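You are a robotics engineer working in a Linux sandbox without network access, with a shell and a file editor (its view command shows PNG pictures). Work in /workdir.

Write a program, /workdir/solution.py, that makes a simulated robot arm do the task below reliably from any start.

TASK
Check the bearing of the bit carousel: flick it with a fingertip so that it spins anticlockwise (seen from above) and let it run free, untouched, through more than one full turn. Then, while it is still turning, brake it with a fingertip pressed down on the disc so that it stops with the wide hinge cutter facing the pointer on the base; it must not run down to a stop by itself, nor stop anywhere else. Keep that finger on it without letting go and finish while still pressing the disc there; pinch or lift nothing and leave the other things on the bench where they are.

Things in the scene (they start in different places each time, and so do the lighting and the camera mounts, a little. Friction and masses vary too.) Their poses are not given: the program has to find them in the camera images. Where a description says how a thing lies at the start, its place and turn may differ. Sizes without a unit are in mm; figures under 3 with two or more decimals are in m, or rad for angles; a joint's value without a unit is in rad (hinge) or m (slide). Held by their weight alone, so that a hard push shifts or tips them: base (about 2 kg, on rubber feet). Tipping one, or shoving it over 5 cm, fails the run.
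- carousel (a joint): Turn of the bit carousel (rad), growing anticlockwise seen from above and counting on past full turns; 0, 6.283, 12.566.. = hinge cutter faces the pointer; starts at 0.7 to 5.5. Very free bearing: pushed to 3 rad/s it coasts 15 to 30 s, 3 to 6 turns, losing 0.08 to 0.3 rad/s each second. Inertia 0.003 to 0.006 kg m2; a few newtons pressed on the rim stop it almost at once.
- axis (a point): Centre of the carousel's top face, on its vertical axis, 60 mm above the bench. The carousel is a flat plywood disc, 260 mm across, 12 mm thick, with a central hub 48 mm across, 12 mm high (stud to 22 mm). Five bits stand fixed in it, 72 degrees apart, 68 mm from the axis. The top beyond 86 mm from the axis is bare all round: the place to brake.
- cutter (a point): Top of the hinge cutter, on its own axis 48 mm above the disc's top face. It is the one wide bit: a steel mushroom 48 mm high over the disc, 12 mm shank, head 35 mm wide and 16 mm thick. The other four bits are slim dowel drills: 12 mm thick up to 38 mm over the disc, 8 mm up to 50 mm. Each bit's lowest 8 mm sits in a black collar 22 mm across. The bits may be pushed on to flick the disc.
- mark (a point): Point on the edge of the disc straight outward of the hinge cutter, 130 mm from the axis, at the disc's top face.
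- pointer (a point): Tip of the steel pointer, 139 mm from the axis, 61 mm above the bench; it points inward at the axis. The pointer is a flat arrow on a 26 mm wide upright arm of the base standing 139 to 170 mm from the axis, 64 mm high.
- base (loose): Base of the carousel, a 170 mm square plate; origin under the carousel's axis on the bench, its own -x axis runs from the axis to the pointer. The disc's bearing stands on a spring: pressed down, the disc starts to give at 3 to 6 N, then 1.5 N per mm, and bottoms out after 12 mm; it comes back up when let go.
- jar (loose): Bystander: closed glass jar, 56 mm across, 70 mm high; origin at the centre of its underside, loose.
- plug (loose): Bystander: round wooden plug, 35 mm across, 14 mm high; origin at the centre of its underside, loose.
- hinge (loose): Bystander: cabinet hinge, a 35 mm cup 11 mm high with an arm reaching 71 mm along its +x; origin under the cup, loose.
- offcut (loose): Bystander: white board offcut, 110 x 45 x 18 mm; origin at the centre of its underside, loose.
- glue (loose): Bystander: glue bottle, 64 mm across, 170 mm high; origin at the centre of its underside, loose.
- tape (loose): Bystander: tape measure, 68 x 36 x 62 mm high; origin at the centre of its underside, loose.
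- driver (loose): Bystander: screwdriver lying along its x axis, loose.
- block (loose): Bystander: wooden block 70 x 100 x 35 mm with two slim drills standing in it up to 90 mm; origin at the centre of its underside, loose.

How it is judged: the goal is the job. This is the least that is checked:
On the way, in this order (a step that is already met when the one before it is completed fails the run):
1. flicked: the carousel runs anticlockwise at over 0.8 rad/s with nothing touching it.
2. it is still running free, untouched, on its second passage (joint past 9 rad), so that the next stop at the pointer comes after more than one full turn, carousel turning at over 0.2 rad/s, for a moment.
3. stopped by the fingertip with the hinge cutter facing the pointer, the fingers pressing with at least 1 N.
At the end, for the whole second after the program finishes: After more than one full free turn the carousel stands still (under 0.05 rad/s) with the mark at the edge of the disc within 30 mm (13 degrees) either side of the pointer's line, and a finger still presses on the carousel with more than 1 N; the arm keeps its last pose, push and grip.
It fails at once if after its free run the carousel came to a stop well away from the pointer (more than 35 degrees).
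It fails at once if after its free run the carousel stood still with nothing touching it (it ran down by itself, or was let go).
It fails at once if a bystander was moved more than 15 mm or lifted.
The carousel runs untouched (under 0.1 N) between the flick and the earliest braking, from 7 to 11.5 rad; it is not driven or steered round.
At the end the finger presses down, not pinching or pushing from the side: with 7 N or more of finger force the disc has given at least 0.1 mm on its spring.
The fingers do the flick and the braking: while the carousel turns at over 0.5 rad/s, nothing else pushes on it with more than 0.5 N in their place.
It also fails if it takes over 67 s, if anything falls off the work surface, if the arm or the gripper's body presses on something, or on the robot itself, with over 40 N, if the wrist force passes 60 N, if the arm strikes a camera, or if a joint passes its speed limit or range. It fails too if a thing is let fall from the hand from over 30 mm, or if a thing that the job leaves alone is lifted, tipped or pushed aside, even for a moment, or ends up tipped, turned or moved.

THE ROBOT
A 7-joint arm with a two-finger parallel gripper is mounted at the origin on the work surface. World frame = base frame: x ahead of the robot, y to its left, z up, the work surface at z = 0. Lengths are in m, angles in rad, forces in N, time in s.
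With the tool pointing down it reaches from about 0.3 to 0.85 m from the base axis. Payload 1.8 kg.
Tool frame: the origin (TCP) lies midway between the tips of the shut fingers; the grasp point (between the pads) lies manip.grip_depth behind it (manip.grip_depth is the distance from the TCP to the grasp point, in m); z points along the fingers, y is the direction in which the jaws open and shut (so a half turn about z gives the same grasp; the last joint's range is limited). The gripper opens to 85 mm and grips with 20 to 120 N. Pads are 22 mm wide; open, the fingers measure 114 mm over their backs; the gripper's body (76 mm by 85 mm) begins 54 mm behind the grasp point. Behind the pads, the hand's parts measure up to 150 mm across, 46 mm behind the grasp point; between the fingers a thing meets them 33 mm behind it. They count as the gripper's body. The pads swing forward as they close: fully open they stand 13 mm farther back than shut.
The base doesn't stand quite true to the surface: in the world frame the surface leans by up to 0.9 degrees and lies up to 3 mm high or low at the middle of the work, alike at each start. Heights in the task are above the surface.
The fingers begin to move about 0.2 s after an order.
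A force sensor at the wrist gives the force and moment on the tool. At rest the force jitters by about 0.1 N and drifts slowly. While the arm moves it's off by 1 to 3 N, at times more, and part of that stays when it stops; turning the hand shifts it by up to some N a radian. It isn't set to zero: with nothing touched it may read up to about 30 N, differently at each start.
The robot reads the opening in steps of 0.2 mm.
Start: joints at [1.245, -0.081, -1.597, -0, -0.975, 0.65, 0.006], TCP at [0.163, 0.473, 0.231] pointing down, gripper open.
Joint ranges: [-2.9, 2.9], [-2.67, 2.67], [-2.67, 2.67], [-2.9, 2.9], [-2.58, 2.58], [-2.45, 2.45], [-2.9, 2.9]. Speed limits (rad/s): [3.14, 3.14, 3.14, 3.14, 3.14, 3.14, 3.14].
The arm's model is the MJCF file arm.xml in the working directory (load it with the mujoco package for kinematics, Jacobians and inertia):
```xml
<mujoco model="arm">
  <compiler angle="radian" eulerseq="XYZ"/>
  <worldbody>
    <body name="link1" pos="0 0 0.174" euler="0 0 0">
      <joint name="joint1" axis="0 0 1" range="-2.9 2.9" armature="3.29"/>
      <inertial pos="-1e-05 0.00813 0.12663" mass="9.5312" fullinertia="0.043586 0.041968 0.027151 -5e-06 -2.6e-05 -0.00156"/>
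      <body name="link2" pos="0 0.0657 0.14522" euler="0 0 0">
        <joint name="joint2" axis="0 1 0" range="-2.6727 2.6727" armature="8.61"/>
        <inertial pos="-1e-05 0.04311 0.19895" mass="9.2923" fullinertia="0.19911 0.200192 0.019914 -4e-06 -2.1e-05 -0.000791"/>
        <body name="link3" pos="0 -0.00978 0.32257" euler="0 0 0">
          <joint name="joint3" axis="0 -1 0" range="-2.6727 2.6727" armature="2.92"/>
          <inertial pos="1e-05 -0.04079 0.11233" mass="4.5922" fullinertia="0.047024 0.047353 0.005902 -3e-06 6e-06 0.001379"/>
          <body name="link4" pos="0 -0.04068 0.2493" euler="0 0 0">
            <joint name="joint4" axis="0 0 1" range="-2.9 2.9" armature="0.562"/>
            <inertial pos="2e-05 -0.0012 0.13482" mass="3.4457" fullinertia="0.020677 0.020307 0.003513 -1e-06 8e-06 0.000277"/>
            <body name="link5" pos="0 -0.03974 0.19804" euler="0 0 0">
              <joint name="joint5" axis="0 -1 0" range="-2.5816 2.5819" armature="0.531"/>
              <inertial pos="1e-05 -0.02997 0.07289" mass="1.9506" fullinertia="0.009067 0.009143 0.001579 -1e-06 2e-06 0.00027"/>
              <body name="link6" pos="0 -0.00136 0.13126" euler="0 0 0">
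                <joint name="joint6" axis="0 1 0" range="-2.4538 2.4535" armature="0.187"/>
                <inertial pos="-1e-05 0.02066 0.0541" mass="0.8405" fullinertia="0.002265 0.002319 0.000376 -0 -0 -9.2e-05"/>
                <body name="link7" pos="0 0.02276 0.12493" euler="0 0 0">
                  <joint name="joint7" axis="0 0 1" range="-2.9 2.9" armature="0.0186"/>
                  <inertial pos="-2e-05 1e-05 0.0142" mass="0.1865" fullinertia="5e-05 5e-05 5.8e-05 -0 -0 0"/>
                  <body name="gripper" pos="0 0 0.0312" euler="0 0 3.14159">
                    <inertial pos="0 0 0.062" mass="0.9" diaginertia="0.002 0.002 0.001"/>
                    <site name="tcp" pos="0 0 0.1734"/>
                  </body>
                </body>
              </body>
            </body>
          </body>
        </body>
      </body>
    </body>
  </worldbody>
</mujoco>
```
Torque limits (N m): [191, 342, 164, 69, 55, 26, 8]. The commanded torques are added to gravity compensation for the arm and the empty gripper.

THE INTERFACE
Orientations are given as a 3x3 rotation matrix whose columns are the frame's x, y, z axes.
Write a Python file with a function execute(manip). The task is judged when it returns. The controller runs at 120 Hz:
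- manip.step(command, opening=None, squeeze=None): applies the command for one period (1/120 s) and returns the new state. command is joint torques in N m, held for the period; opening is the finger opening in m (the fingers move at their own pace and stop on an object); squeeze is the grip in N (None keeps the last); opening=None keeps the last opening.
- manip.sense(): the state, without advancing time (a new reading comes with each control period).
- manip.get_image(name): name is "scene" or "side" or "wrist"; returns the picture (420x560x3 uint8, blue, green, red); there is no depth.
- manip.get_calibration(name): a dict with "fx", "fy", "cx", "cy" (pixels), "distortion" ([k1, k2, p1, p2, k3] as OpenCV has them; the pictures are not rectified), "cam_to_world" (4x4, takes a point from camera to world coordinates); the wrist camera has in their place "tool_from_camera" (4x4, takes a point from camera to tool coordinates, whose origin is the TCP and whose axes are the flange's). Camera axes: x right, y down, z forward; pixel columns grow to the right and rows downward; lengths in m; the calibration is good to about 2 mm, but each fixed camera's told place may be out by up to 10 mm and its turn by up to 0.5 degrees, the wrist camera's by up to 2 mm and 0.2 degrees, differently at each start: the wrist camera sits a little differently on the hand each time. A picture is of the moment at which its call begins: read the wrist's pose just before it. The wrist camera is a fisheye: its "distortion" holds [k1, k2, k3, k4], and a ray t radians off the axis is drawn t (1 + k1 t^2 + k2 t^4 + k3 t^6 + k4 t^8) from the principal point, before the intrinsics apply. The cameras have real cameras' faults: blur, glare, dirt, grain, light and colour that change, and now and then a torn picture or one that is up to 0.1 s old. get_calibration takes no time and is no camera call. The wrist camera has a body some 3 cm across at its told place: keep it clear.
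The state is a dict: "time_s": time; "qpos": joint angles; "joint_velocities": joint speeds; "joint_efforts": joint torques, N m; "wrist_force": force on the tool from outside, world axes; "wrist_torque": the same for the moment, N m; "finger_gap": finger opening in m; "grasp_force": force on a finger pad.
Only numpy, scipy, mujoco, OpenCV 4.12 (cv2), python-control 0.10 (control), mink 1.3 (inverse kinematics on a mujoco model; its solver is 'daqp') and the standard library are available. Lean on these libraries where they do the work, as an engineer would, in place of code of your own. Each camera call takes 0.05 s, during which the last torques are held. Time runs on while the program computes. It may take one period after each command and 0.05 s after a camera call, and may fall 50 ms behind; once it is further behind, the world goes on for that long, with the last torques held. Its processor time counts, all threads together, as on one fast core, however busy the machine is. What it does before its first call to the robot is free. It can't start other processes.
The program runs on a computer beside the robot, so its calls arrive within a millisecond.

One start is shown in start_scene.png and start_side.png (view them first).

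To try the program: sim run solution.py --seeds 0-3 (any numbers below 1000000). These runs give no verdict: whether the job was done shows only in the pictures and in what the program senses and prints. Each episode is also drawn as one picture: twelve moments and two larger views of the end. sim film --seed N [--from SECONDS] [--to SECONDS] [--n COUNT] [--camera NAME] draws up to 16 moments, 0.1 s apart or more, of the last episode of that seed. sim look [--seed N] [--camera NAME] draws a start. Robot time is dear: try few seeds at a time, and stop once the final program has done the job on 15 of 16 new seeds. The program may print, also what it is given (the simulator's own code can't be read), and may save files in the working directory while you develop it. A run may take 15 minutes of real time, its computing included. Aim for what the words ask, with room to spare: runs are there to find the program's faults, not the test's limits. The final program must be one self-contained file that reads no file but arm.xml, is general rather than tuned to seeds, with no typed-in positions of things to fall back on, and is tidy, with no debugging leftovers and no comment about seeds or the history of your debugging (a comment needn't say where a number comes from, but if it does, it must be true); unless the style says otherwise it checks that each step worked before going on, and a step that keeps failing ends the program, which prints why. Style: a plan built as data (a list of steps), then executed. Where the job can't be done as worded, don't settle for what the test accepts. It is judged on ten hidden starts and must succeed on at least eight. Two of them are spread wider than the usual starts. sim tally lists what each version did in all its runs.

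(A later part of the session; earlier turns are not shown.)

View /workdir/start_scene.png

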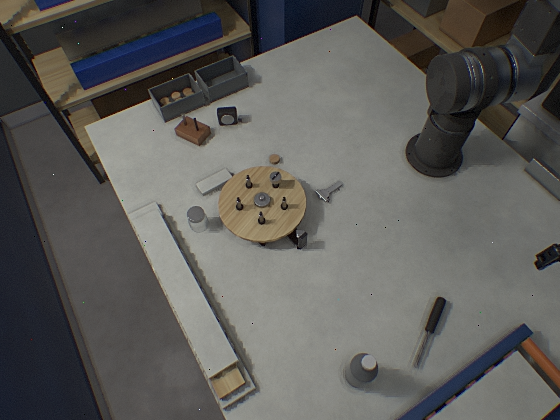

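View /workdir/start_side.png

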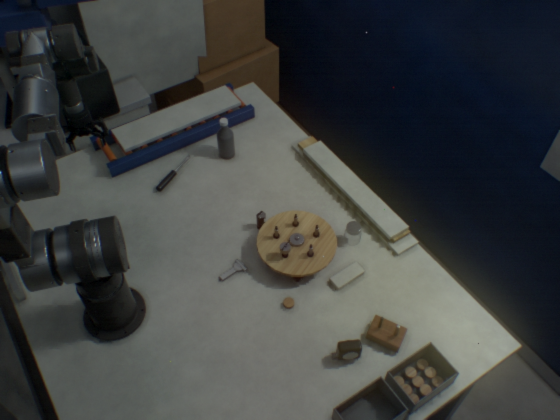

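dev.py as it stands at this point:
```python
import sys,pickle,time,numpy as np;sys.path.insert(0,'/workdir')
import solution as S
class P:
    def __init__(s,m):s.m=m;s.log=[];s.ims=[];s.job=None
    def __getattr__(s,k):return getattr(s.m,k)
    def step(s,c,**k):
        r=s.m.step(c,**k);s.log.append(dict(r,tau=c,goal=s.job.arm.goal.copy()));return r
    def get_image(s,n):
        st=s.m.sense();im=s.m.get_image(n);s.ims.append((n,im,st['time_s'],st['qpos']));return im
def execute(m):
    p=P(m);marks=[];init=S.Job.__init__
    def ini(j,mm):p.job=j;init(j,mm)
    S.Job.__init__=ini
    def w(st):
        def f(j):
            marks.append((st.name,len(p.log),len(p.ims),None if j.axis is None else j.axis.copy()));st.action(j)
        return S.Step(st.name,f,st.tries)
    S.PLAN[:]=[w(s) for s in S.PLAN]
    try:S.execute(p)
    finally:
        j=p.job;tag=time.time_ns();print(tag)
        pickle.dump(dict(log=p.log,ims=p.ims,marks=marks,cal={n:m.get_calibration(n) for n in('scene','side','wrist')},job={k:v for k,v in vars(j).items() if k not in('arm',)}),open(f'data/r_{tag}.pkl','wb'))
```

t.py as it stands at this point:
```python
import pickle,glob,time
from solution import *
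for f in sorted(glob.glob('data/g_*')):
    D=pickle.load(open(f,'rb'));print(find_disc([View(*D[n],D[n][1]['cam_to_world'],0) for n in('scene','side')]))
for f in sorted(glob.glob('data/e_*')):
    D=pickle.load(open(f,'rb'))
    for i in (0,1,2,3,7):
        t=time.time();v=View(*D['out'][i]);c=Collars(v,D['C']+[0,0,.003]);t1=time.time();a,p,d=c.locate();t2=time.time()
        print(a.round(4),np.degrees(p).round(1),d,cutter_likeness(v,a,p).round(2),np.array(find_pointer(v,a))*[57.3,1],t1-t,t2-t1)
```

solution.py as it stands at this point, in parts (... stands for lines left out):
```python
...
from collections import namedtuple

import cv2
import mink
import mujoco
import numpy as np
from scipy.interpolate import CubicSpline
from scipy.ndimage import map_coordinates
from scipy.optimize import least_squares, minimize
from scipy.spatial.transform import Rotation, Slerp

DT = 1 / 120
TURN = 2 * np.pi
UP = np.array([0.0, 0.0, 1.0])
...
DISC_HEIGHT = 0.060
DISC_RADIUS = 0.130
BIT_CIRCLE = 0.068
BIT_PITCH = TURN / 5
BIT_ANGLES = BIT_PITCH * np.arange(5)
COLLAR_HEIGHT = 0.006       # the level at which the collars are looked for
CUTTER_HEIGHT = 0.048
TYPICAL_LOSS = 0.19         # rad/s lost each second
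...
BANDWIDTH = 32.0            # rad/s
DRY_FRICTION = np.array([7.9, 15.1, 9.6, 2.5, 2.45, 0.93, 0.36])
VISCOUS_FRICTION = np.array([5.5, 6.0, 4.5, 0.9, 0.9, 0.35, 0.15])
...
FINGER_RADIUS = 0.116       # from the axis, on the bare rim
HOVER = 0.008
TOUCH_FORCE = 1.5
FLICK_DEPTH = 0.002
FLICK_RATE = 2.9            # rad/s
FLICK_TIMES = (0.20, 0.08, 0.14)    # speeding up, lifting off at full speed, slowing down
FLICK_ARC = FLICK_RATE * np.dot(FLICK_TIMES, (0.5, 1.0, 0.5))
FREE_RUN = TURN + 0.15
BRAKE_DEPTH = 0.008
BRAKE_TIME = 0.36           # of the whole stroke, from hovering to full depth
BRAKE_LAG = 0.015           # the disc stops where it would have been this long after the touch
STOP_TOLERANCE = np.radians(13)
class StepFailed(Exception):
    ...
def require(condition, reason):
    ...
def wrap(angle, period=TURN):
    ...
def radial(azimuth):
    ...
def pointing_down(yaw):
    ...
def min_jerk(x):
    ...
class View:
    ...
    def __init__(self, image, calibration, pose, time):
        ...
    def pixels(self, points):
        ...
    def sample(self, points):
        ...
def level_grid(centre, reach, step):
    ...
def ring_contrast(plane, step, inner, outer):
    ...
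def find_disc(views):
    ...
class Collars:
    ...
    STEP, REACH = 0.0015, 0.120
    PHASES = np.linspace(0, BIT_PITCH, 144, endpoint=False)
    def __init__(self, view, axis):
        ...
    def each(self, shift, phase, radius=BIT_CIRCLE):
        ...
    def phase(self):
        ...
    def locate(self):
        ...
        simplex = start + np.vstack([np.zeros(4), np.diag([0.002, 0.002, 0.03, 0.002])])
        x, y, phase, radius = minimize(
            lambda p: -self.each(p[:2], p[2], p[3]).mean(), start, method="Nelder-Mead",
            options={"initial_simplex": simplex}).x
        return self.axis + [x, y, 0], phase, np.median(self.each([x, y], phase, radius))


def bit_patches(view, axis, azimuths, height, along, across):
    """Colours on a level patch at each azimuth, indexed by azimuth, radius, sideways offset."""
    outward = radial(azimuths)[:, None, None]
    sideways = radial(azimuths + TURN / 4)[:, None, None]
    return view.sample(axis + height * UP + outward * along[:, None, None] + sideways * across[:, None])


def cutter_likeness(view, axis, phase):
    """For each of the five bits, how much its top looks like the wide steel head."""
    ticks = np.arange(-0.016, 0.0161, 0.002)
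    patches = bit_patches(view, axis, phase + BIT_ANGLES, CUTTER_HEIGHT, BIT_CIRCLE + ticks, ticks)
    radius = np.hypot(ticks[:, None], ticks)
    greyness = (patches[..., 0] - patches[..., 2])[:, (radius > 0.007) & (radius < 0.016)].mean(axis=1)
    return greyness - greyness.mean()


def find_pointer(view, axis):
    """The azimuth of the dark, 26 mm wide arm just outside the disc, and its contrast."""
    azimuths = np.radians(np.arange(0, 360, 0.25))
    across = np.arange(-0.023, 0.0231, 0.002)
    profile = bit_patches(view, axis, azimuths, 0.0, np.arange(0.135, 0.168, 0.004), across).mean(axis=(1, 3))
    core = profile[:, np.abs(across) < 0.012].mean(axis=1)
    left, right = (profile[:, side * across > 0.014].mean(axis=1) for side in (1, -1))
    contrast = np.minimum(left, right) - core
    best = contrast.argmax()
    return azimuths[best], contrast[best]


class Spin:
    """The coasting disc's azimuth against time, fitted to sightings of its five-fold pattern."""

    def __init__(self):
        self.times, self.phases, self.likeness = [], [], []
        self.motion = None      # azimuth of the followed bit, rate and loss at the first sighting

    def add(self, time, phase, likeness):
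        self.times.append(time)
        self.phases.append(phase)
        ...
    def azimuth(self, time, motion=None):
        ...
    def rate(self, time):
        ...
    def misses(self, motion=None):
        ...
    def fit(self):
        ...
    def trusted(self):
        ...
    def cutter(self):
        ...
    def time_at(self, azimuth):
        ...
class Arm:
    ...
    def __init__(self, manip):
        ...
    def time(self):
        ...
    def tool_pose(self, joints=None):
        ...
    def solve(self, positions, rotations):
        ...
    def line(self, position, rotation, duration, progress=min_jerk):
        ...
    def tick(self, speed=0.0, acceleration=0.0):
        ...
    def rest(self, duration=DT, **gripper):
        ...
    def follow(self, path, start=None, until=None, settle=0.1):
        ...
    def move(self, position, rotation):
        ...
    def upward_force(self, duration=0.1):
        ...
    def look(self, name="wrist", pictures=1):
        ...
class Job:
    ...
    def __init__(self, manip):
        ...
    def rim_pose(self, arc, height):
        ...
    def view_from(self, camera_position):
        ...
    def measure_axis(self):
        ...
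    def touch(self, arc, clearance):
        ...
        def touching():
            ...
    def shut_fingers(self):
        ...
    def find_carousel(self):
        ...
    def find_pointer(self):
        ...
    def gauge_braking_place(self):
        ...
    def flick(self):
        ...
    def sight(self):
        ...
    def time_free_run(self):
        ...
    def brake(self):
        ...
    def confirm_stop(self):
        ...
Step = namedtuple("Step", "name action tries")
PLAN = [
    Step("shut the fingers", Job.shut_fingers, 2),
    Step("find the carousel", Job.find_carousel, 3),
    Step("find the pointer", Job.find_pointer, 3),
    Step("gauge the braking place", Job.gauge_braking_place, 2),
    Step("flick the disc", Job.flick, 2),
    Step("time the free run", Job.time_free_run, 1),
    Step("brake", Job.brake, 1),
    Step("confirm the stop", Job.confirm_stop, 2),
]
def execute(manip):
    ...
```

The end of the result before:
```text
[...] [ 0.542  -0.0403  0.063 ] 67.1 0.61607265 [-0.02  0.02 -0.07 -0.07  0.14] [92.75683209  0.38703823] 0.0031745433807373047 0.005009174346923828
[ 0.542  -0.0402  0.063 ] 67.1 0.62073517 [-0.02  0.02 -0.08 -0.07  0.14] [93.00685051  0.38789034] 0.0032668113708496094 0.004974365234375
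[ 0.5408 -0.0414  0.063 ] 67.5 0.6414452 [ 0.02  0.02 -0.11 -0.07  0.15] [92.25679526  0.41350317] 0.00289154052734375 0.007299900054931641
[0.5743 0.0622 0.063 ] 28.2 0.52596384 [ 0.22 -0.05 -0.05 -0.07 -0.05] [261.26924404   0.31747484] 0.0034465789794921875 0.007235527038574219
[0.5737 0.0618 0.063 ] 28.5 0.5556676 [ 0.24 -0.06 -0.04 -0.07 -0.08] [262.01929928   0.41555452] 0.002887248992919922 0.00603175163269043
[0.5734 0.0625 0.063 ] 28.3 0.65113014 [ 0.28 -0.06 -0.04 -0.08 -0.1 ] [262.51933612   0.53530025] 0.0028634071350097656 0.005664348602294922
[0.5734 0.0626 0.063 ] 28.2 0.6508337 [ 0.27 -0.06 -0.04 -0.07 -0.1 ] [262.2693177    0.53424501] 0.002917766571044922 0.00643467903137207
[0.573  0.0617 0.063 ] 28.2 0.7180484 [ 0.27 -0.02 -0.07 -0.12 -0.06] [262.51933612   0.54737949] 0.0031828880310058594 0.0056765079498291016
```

```bash
cd /workdir; sim run dev.py --seeds 0-2
```

```text
seed 0: ran (15.82 s, 0.21 s of it while the program computed)
  peaks (forces smoothed over 0.04 s; joint_speed as a share of its limit): {'wrist_N': 10.64, 'joint_speed': 0.7}
  printed:
    DBG 41 [-0.11144316  2.69382556  0.14441098] 0.926829268292683 0.005787143230489058 0.105259195 2.305213659585949 7.435887146469036
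    DBG force 9.064876250674217
    Stopped with the cutter -1.8 degrees from the pointer.
    1799223217122636564
seed 1: ran (16.72 s, 0.17 s of it while the program computed)
  peaks (forces smoothed over 0.04 s; joint_speed as a share of its limit): {'wrist_N': 11.66, 'joint_speed': 0.68}
  printed:
    DBG 65 [0.44639703 2.59938799 0.17734043] 0.9384615384615385 0.00782934421654222 0.2892446 1.8711411091782173 9.865426375432703
    DBG force 9.633110807887913
    Stopped with the cutter -0.5 degrees from the pointer.
    1799223221155346188
seed 2: ran (16.16 s, 0.16 s of it while the program computed)
  peaks (forces smoothed over 0.04 s; joint_speed as a share of its limit): {'wrist_N': 11.14, 'joint_speed': 0.67}
  printed:
    DBG 49 [0.37507243 2.66447044 0.15465668] 0.8775510204081632 0.00897250673446599 0.20858473 2.1681903245171097 8.456115958105041
    DBG force 8.33775354142684
    Stopped with the cutter -1.4 degrees from the pointer.
    1799223218684852171
seed 0 drawn, picture: /workdir/pics/film_11_0.png
seed 1 drawn, picture: /workdir/pics/film_11_1.png
seed 2 drawn, picture: /workdir/pics/film_11_2.png
3 run
```

```bash
cd /workdir; cat > an.py <<'E'
import pickle,glob,sys
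from solution import *
np.set_printoptions(precision=2,suppress=True,linewidth=170)
class F: 
    def sense(s):return dict(qpos=np.zeros(7))
a=Arm(F())
def load(f):
    D=pickle.load(open(f,'rb'));D['mk']={m[0]:m[1:] for m in D['marks']};return D
def view(D,i,n=1):
    _,im,t,q=D['ims'][i];c=D['cal']['wrist']
    if n>1: im=np.median([x[1] for x in (D['ims'][i:i+n])],axis=0).astype('u1')
    v=View(im,c,a.tool_pose(q)@c['tool_from_camera'],t);v.im=im;return v
def top(v,C,reach=.19,step=.001):
    g=level_grid(C,reach,step).transpose(1,0,2)[::-1]
    return cv2.remap(v.im,v.pixels(g),None,cv2.INTER_CUBIC)
E
cat > t.py <<'E'
from an import *
D=load('data/r_1799223221155346188.pkl');L=D['log'];J=D['job'];C=J['axis'];print(D['marks'])
f0=L[D['mk']['flick the disc'][0]]['wrist_force']
def row(i):
    l=L[i];p=a.tool_pose(l['qpos'])[:3,3]-C;g=a.tool_pose(L[i+1]['goal'])[:3,3]-C
    print(f"{l['time_s']:.3f} r {np.hypot(*p[:2])*1e3:.1f} z {p[2]*1e3:.2f} arc {wrap(np.arctan2(p[1],p[0])-J['near_side']):.3f}",(p-g)*1e3,l['wrist_force']-f0)
for i,l in enumerate(L):
    if -.4<l['time_s']-J['release_time']<.3 and i%2==0:row(i)
print(J['release_time'],J['brake_start'])
for i,l in enumerate(L[:-1]):
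    if -.02<l['time_s']-J['brake_start']<.7 and i%2==0:row(i)
print(J['spin'].misses())
print(max(np.linalg.norm(a.tool_pose(l['qpos'])[:3,3]-a.tool_pose(n['goal'])[:3,3]) for l,n in zip(L,L[1:])))
rows=[]
for f in sorted(glob.glob('data/r_*'))[-3:]:
    D=load(f);J=D['job'];C=J['axis'];r=[]
    for i,n in((2,3),(5,3),(25,1),(len(D['ims'])-3,3)):
        im=top(view(D,i,n),C);u=radial(J['pointer'])[:2]*[1,-1]
        cv2.line(im,tuple((190+u*20).astype(int).tolist()),tuple((190+u*190).astype(int).tolist()),(0,0,255));cv2.circle(im,(190,190),130,(0,255,0));r.append(im)
    rows.append(np.hstack(r))
cv2.imwrite('m.png',np.vstack(rows))
E
python t.py
```

View /workdir/m.png

View /workdir/pics/film_11_2.png

```text
[('shut the fingers', 0, 0, None), ('find the carousel', 120, 0, None), ('find the pointer', 122, 2, array([0.57, 0.06, 0.06])), ('gauge the braking place', 461, 8, array([0.57, 0.06, 0.06])), ('flick the disc', 836, 11, array([0.57, 0.06, 0.06])), ('time the free run', 1170, 17, array([0.57, 0.06, 0.06])), ('brake', 1235, 76, array([0.57, 0.06, 0.06])), ('confirm the stop', 1337, 76, array([0.57, 0.06, 0.06]))]
9.717 r 116.2 z -0.47 arc -0.359 [-0.33 -0.33  0.37] [-0.9   0.36  4.35]
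9.733 r 116.2 z -0.46 arc -0.359 [-0.31 -0.35  0.38] [-0.94  0.38  4.39]
9.750 r 116.2 z -0.46 arc -0.359 [-0.31 -0.34  0.37] [-0.99  0.37  4.43]
9.767 r 116.2 z -0.46 arc -0.359 [-0.32 -0.35  0.37] [-0.96  0.39  4.45]
9.783 r 116.2 z -0.44 arc -0.359 [-0.3  -0.34  0.39] [-0.99  0.35  4.35]
9.800 r 116.2 z -0.44 arc -0.359 [-0.3  -0.33  0.39] [-1.1   0.36  4.47]
9.817 r 116.2 z -0.45 arc -0.359 [-0.31 -0.32  0.39] [-1.    0.45  4.31]
9.833 r 116.2 z -0.44 arc -0.359 [-0.3  -0.32  0.4 ] [-1.02  0.45  4.33]
9.850 r 116.2 z -0.45 arc -0.359 [-0.3  -0.29  0.38] [-1.12  0.45  4.39]
9.867 r 116.2 z -0.47 arc -0.359 [-0.25 -0.1   0.36] [-0.85  0.69  4.53]
9.883 r 116.2 z -0.49 arc -0.358 [-0.09  0.38  0.34] [-0.61  2.08  4.53]
9.900 r 116.2 z -0.54 arc -0.354 [0.07 1.05 0.3 ] [-0.36  4.13  4.19]
9.917 r 116.2 z -0.56 arc -0.342 [0.18 1.64 0.27] [-0.21  6.47  4.02]
9.933 r 116.2 z -0.53 arc -0.321 [0.18 1.9  0.31] [0.56 6.97 3.5 ]
9.950 r 116.2 z -0.46 arc -0.288 [0.08 1.75 0.38] [-0.47  6.6   3.26]
9.967 r 116.2 z -0.39 arc -0.244 [-0.09  1.16  0.44] [-1.74  5.34  2.49]
9.983 r 116.3 z -0.36 arc -0.193 [-0.26  0.24  0.47] [-0.78  3.81  2.93]
10.000 r 116.3 z -0.40 arc -0.139 [-0.35 -0.69  0.39] [-0.01  1.31  3.47]
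10.017 r 116.4 z -0.40 arc -0.084 [-0.36 -1.44  0.07] [-0.49 -0.59  1.88]
10.033 r 116.5 z -0.19 arc -0.033 [-0.35 -1.79 -0.45] [ 0.65 -3.29  0.62]
10.050 r 116.6 z 0.45 arc 0.013 [-0.39 -1.59 -0.95] [ 3.03 -1.61  1.02]
10.067 r 116.8 z 1.63 arc 0.056 [-0.66 -0.97 -1.19] [ 1.38 -0.79 -2.04]
10.083 r 117.1 z 3.35 arc 0.097 [-1.08 -0.25 -0.99] [-0.14  0.27 -1.97]
10.100 r 116.9 z 5.44 arc 0.140 [-0.97  0.32 -0.33] [-0.55  0.98 -0.44]
10.117 r 115.8 z 7.59 arc 0.189 [0.01 0.56 0.69] [-1.85 -0.02  3.02]
10.133 r 114.4 z 9.42 arc 0.243 [1.6  0.23 1.78] [0.51 0.   3.35]
10.150 r 113.2 z 10.51 arc 0.300 [ 3.34 -0.68  2.55] [ 1.74 -2.77  6.6 ]
10.167 r 112.6 z 10.59 arc 0.350 [ 4.62 -1.95  2.59] [ 4.29 -4.21  5.89]
10.183 r 113.1 z 9.70 arc 0.383 [ 4.69 -2.97  1.7 ] [ 6.81 -6.54  4.83]
10.200 r 114.8 z 8.16 arc 0.392 [ 3.03 -3.16  0.16] [ 6.41 -7.42  2.42]
10.217 r 117.0 z 6.48 arc 0.378 [-0.04 -2.17 -1.52] [ 3.32 -7.52  0.69]
10.233 r 119.1 z 5.21 arc 0.350 [-3.44 -0.13 -2.79] [-1.8  -2.49 -0.43]
10.250 r 120.2 z 4.67 arc 0.325 [-5.71  2.19 -3.33] [-5.38  2.69 -2.38]
10.267 r 119.7 z 5.03 arc 0.313 [-5.8   3.67 -2.97] [-5.35  4.86 -2.25]
10.283 r 117.9 z 6.20 arc 0.320 [-3.79  3.63 -1.8 ] [-2.18  4.01 -1.59]
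10.300 r 115.6 z 7.87 arc 0.343 [-0.63  2.24 -0.13] [2.43 0.9  0.12]
10.317 r 113.7 z 9.57 arc 0.371 [2.48 0.2  1.57] [ 4.95 -2.37  1.85]
10.333 r 112.8 z 10.80 arc 0.392 [ 4.44 -1.55  2.8 ] [ 5.89 -4.95  3.2 ]
10.350 r 112.8 z 11.14 arc 0.399 [ 4.73 -2.18  3.14] [ 4.49 -5.03  4.13]
10.367 r 113.5 z 10.59 arc 0.389 [ 3.66 -1.56  2.59] [ 3.   -3.25  3.28]
10.104999999999999 14.278191020225812
14.267 r 115.8 z 8.18 arc 0.363 [0.19 0.02 0.18] [ 0.32 -0.09 -0.01]
14.283 r 115.8 z 8.18 arc 0.363 [0.2  0.03 0.18] [ 0.32 -0.02  0.06]
14.300 r 115.8 z 8.18 arc 0.363 [0.2  0.03 0.22] [ 0.34 -0.07  0.04]
14.317 r 115.8 z 8.16 arc 0.363 [0.2  0.02 0.32] [ 0.09 -0.04  0.39]
14.333 r 115.8 z 8.04 arc 0.363 [0.25 0.   0.49] [-0.19 -0.19  0.92]
14.350 r 115.6 z 7.71 arc 0.364 [0.41 0.01 0.63] [ 0.05 -0.18  1.36]
14.367 r 115.5 z 7.11 arc 0.365 [0.61 0.02 0.7 ] [ 0.29 -0.16  1.62]
14.383 r 115.4 z 6.19 arc 0.365 [0.68 0.03 0.63] [ 0.61 -0.11  1.97]
14.400 r 115.5 z 4.96 arc 0.364 [0.54 0.02 0.43] [0.77 0.19 1.68]
14.417 r 115.8 z 3.48 arc 0.363 [0.21 0.   0.14] [0.16 0.01 0.3 ]
14.433 r 116.2 z 1.84 arc 0.361 [-0.26  0.   -0.21] [0.1  0.57 0.15]
14.450 r 116.6 z 0.19 arc 0.361 [-0.57 -0.11 -0.49] [-0.31 -0.39 -0.74]
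14.467 r 116.6 z -1.29 arc 0.363 [-0.53 -0.33 -0.58] [ 0.24 -1.52  2.84]
14.483 r 116.7 z -2.47 arc 0.363 [-0.63 -0.41 -0.41] [-1.34 -0.56  4.4 ]
14.500 r 116.7 z -3.41 arc 0.362 [-0.69 -0.29 -0.05] [-1.99  0.57  5.32]
14.517 r 116.7 z -4.20 arc 0.362 [-0.66 -0.27  0.35] [-2.32 -0.75  6.76]
14.533 r 116.7 z -4.92 arc 0.362 [-0.66 -0.24  0.65] [-2.48 -1.4   7.08]
14.550 r 116.7 z -5.65 arc 0.361 [-0.73 -0.14  0.78] [-2.67 -0.9   7.9 ]
14.567 r 116.8 z -6.37 arc 0.360 [-0.83 -0.09  0.72] [-2.67 -0.44  8.34]
14.583 r 116.8 z -7.00 arc 0.360 [-0.86 -0.11  0.55] [-2.22 -0.41  8.76]
14.600 r 116.8 z -7.47 arc 0.360 [-0.86 -0.16  0.36] [-1.32 -0.73  8.62]
14.617 r 116.8 z -7.68 arc 0.361 [-0.82 -0.19  0.29] [-1.4  -0.83  8.59]
14.633 r 116.8 z -7.66 arc 0.361 [-0.81 -0.2   0.34] [-1.58 -1.03  8.66]
14.650 r 116.8 z -7.43 arc 0.361 [-0.77 -0.22  0.57] [-2.17 -1.42  9.22]
14.667 r 116.8 z -7.16 arc 0.362 [-0.73 -0.25  0.84] [-2.65 -1.56  9.85]
14.683 r 116.8 z -6.96 arc 0.362 [-0.71 -0.28  1.04] [-3.17 -1.82 10.17]
14.700 r 116.7 z -6.91 arc 0.362 [-0.67 -0.32  1.09] [-2.96 -1.87 10.29]
14.717 r 116.8 z -7.04 arc 0.362 [-0.69 -0.34  0.96] [-2.84 -1.86 10.18]
14.733 r 116.8 z -7.30 arc 0.362 [-0.72 -0.31  0.7 ] [-2.47 -1.52  9.84]
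14.750 r 116.8 z -7.58 arc 0.361 [-0.79 -0.24  0.42] [-1.51 -1.28  9.34]
14.767 r 116.8 z -7.76 arc 0.361 [-0.85 -0.17  0.24] [-1.34 -0.75  9.16]
14.783 r 116.9 z -7.83 arc 0.360 [-0.89 -0.12  0.17] [-1.46 -0.85  9.39]
14.800 r 116.8 z -7.74 arc 0.360 [-0.87 -0.09  0.26] [-1.68 -0.87  9.47]
14.817 r 116.8 z -7.57 arc 0.360 [-0.84 -0.12  0.43] [-2.12 -1.18  9.61]
14.833 r 116.8 z -7.44 arc 0.361 [-0.8  -0.2   0.56] [-2.3  -1.32  9.97]
14.850 r 116.8 z -7.34 arc 0.362 [-0.75 -0.25  0.66] [-2.42 -1.46 10.33]
14.867 r 116.8 z -7.33 arc 0.362 [-0.74 -0.31  0.67] [-2.41 -1.65 10.08]
14.883 r 116.8 z -7.39 arc 0.362 [-0.75 -0.31  0.61] [-2.08 -1.53 10.09]
14.900 r 116.8 z -7.48 arc 0.362 [-0.78 -0.27  0.52] [-2.   -1.45  9.78]
14.917 r 116.8 z -7.55 arc 0.361 [-0.79 -0.21  0.45] [-2.   -1.01  9.68]
14.933 r 116.8 z -7.60 arc 0.361 [-0.83 -0.17  0.4 ] [-2.1  -0.96  9.63]
14.950 r 116.8 z -7.60 arc 0.360 [-0.85 -0.15  0.4 ] [-2.13 -1.01  9.71]
14.967 r 116.8 z -7.57 arc 0.360 [-0.84 -0.14  0.43] [-2.2  -1.08  9.82]
[-0.2   0.    0.    0.   -0.   -0.    0.   -0.   -0.   -0.   -0.04  0.01  0.01 -0.   -0.01 -0.1  -0.   -0.    0.01  0.    0.   -0.   -0.   -0.01 -0.01 -0.01  0.    0.01
  0.    0.01  0.01 -0.01 -0.01  0.    0.    0.    0.   -0.   -0.    0.    0.01  0.   -0.   -0.01  0.   -0.16  0.01 -0.    0.   -0.    0.01 -0.   -0.01 -0.01 -0.    0.
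  0.01  0.    0.01  0.01  0.01 -0.14 -0.01 -0.01 -0.01]
0.007534736220803663
```

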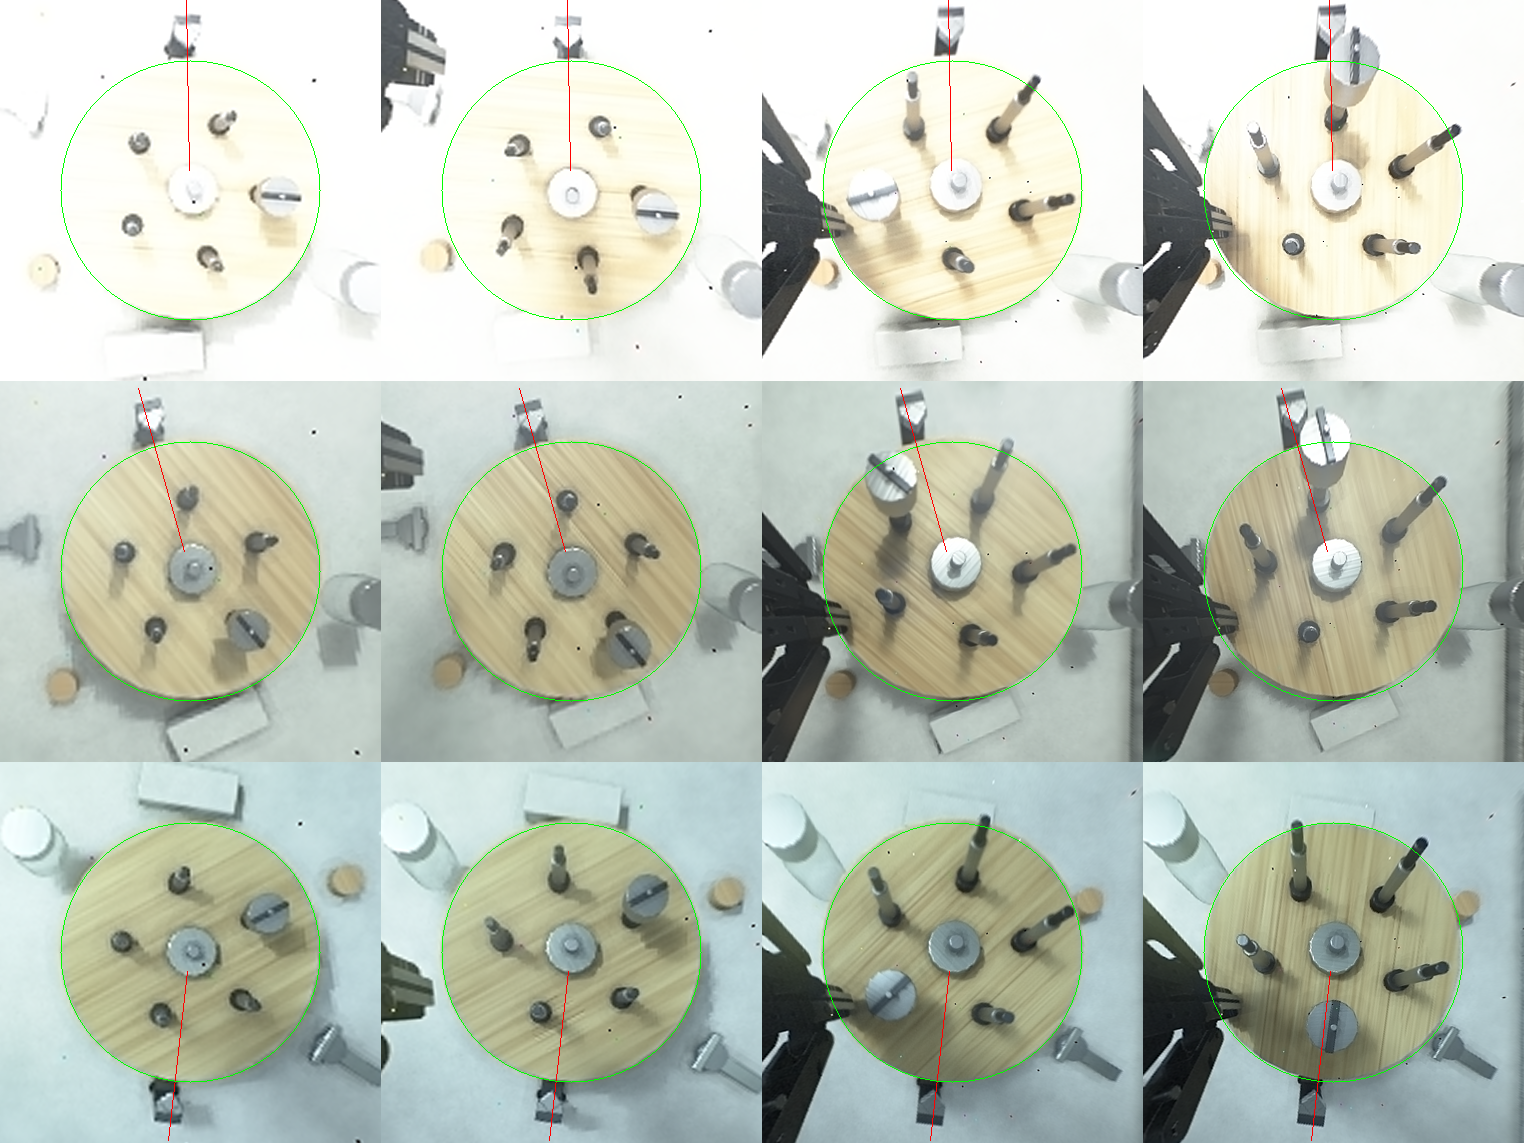

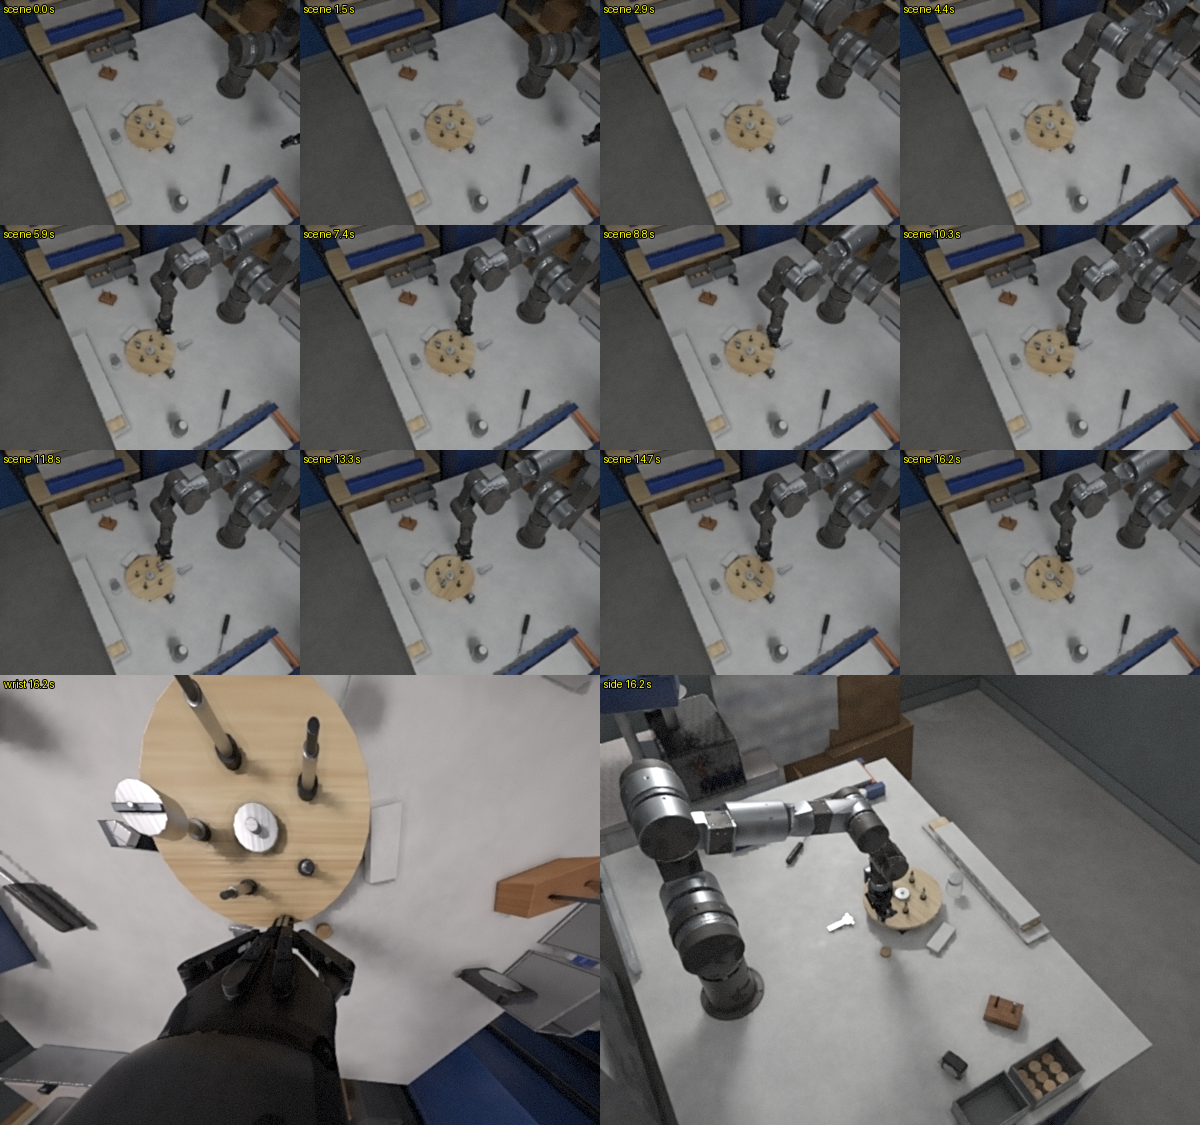

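```bash
cd /workdir; python - <<'E'
s=open('solution.py').read()
s=s.replace('''def cutter_likeness(''','''def fit_rim(view, axis):
    """The axis refined on the disc's edge, which shadows do not displace as they do the collars.

    Stretches of the edge that glare or the hand hide carry no weight; without any, axis stands.
    """
    azimuths = np.linspace(0, TURN, 180, endpoint=False)
    offsets = np.arange(-0.010, 0.0101, 0.0005)
    colour = bit_patches(view, axis, azimuths, 0.0, DISC_RADIUS + offsets, np.linspace(-0.003, 0.003, 3)).mean(axis=2)
    fall = -gaussian_filter1d(colour[..., 2] - colour[..., 0], 3, axis=1, order=1, mode="nearest")
    edge, strength = offsets[fall.argmax(axis=1)], fall.max(axis=1)
    weight = np.clip(strength / 0.01, 0, 1)
    design = np.column_stack([np.cos(azimuths), np.sin(azimuths), np.ones_like(azimuths)])
    x, y, _ = least_squares(lambda p: np.append(weight * (design @ p - edge) / 0.001, p / 0.002),
                            np.zeros(3), loss="soft_l1", x_scale=0.001).x
    return axis + [x, y, 0]


def cutter_likeness(''')
s=s.replace("import map_coordinates","import gaussian_filter1d, map_coordinates")
old=s[s.index("def find_pointer(view"):s.index("class Spin")]
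new='''def find_pointer(view, axis):
    """The azimuth of the dark, 26 mm wide arm just outside the disc, and its contrast."""
    azimuths = np.radians(np.arange(0, 360, 0.25))
    across = np.arange(-0.023, 0.0231, 0.002)
    profile = bit_patches(view, axis, azimuths, 0.0, np.arange(0.135, 0.168, 0.004), across).mean(axis=(1, 3))

    def band(low, high):
        return profile[:, (across > low) & (across < high)].mean(axis=1)

    contrast = np.minimum(band(-0.024, -0.014), band(0.014, 0.024)) - band(-0.012, 0.012)
    # The steel arrow may be bright or dark, so the arm's two edges settle the exact azimuth.
    edges = band(-0.018, -0.014) - band(-0.012, -0.008) + band(0.014, 0.018) - band(0.008, 0.012)
    near = np.abs(wrap(azimuths - azimuths[contrast.argmax()])) < 0.07
    return azimuths[near][edges[near].argmax()], contrast.max()


'''
s=s.replace(old,new).replace("bit_patches","radial_patches")
open('solution.py','w').write(s)
E
cat > t.py <<'E'
from an import *
import sys
rows=[]
np.set_printoptions(precision=1)
for f in sorted(glob.glob('data/r_*'))[int(sys.argv[1]):int(sys.argv[2])]:
    D=load(f);J=D['job'];C=J['axis'];r=[];print(f)
    for i,n,dz in((2,3,0),(5,3,0),(8,3,0),(len(D['ims'])-3,3,-.004)):
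        v=view(D,i,n);A,p,d=Collars(v,C+dz*UP).locate();B=fit_rim(v,A);P,c=find_pointer(v,B)
        print((A-C)[:2]*1e3,(B-C)[:2]*1e3,'dark %.2f ptr %.1f %.2f'%(d,np.degrees(P),c),'cut %.1f'%np.degrees((p+BIT_ANGLES[cutter_likeness(v,B,p).argmax()])%TURN))
        im=top(v,B);u=radial(P)[:2]*[1,-1]
        cv2.line(im,tuple((190+u*20).astype(int).tolist()),tuple((190+u*190).astype(int).tolist()),(0,0,255));cv2.circle(im,(190,190),130,(0,255,0));r.append(im)
    rows.append(np.hstack(r))
cv2.imwrite('m.png',np.vstack(rows))
E
python t.py 0 3
```

View /workdir/m.png

```text
data/r_1799223217122636564.pkl
[0.  1.6] [-1.2  1.2] dark 0.40 ptr 93.5 0.28 cut 354.8
[0.1 2.2] [0.5 1.6] dark 0.47 ptr 91.2 0.24 cut 355.6
[ 0.6 -0.1] [0.4 2.2] dark 0.67 ptr 92.2 0.47 cut 354.8
[ 0.5 -0.3] [1.1 1.9] dark 0.67 ptr 92.0 0.31 cut 89.2
data/r_1799223218684852171.pkl
[0.9 2.2] [1.1 2.4] dark 0.47 ptr 106.8 0.21 cut 310.5
[-0.8  3.1] [-0.1  2.3] dark 0.53 ptr 105.2 0.24 cut 310.4
[0.3 0.6] [1.8 3.7] dark 0.44 ptr 106.2 0.38 cut 310.2
[0.6 0.6] [1.2 4. ] dark 0.43 ptr 106.0 0.41 cut 104.4
data/r_1799223221155346188.pkl
[-0.2 -0. ] [-0.4  1.2] dark 0.54 ptr 260.0 0.35 cut 28.1
[ 0.4 -0.7] [-0.6  1.9] dark 0.56 ptr 262.5 0.32 cut 28.6
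[-0.2  0. ] [-0.1  2. ] dark 0.69 ptr 261.8 0.59 cut 28.0
[ 1.  -0.3] [0.  2.5] dark 0.76 ptr 261.5 0.60 cut 263.0
```

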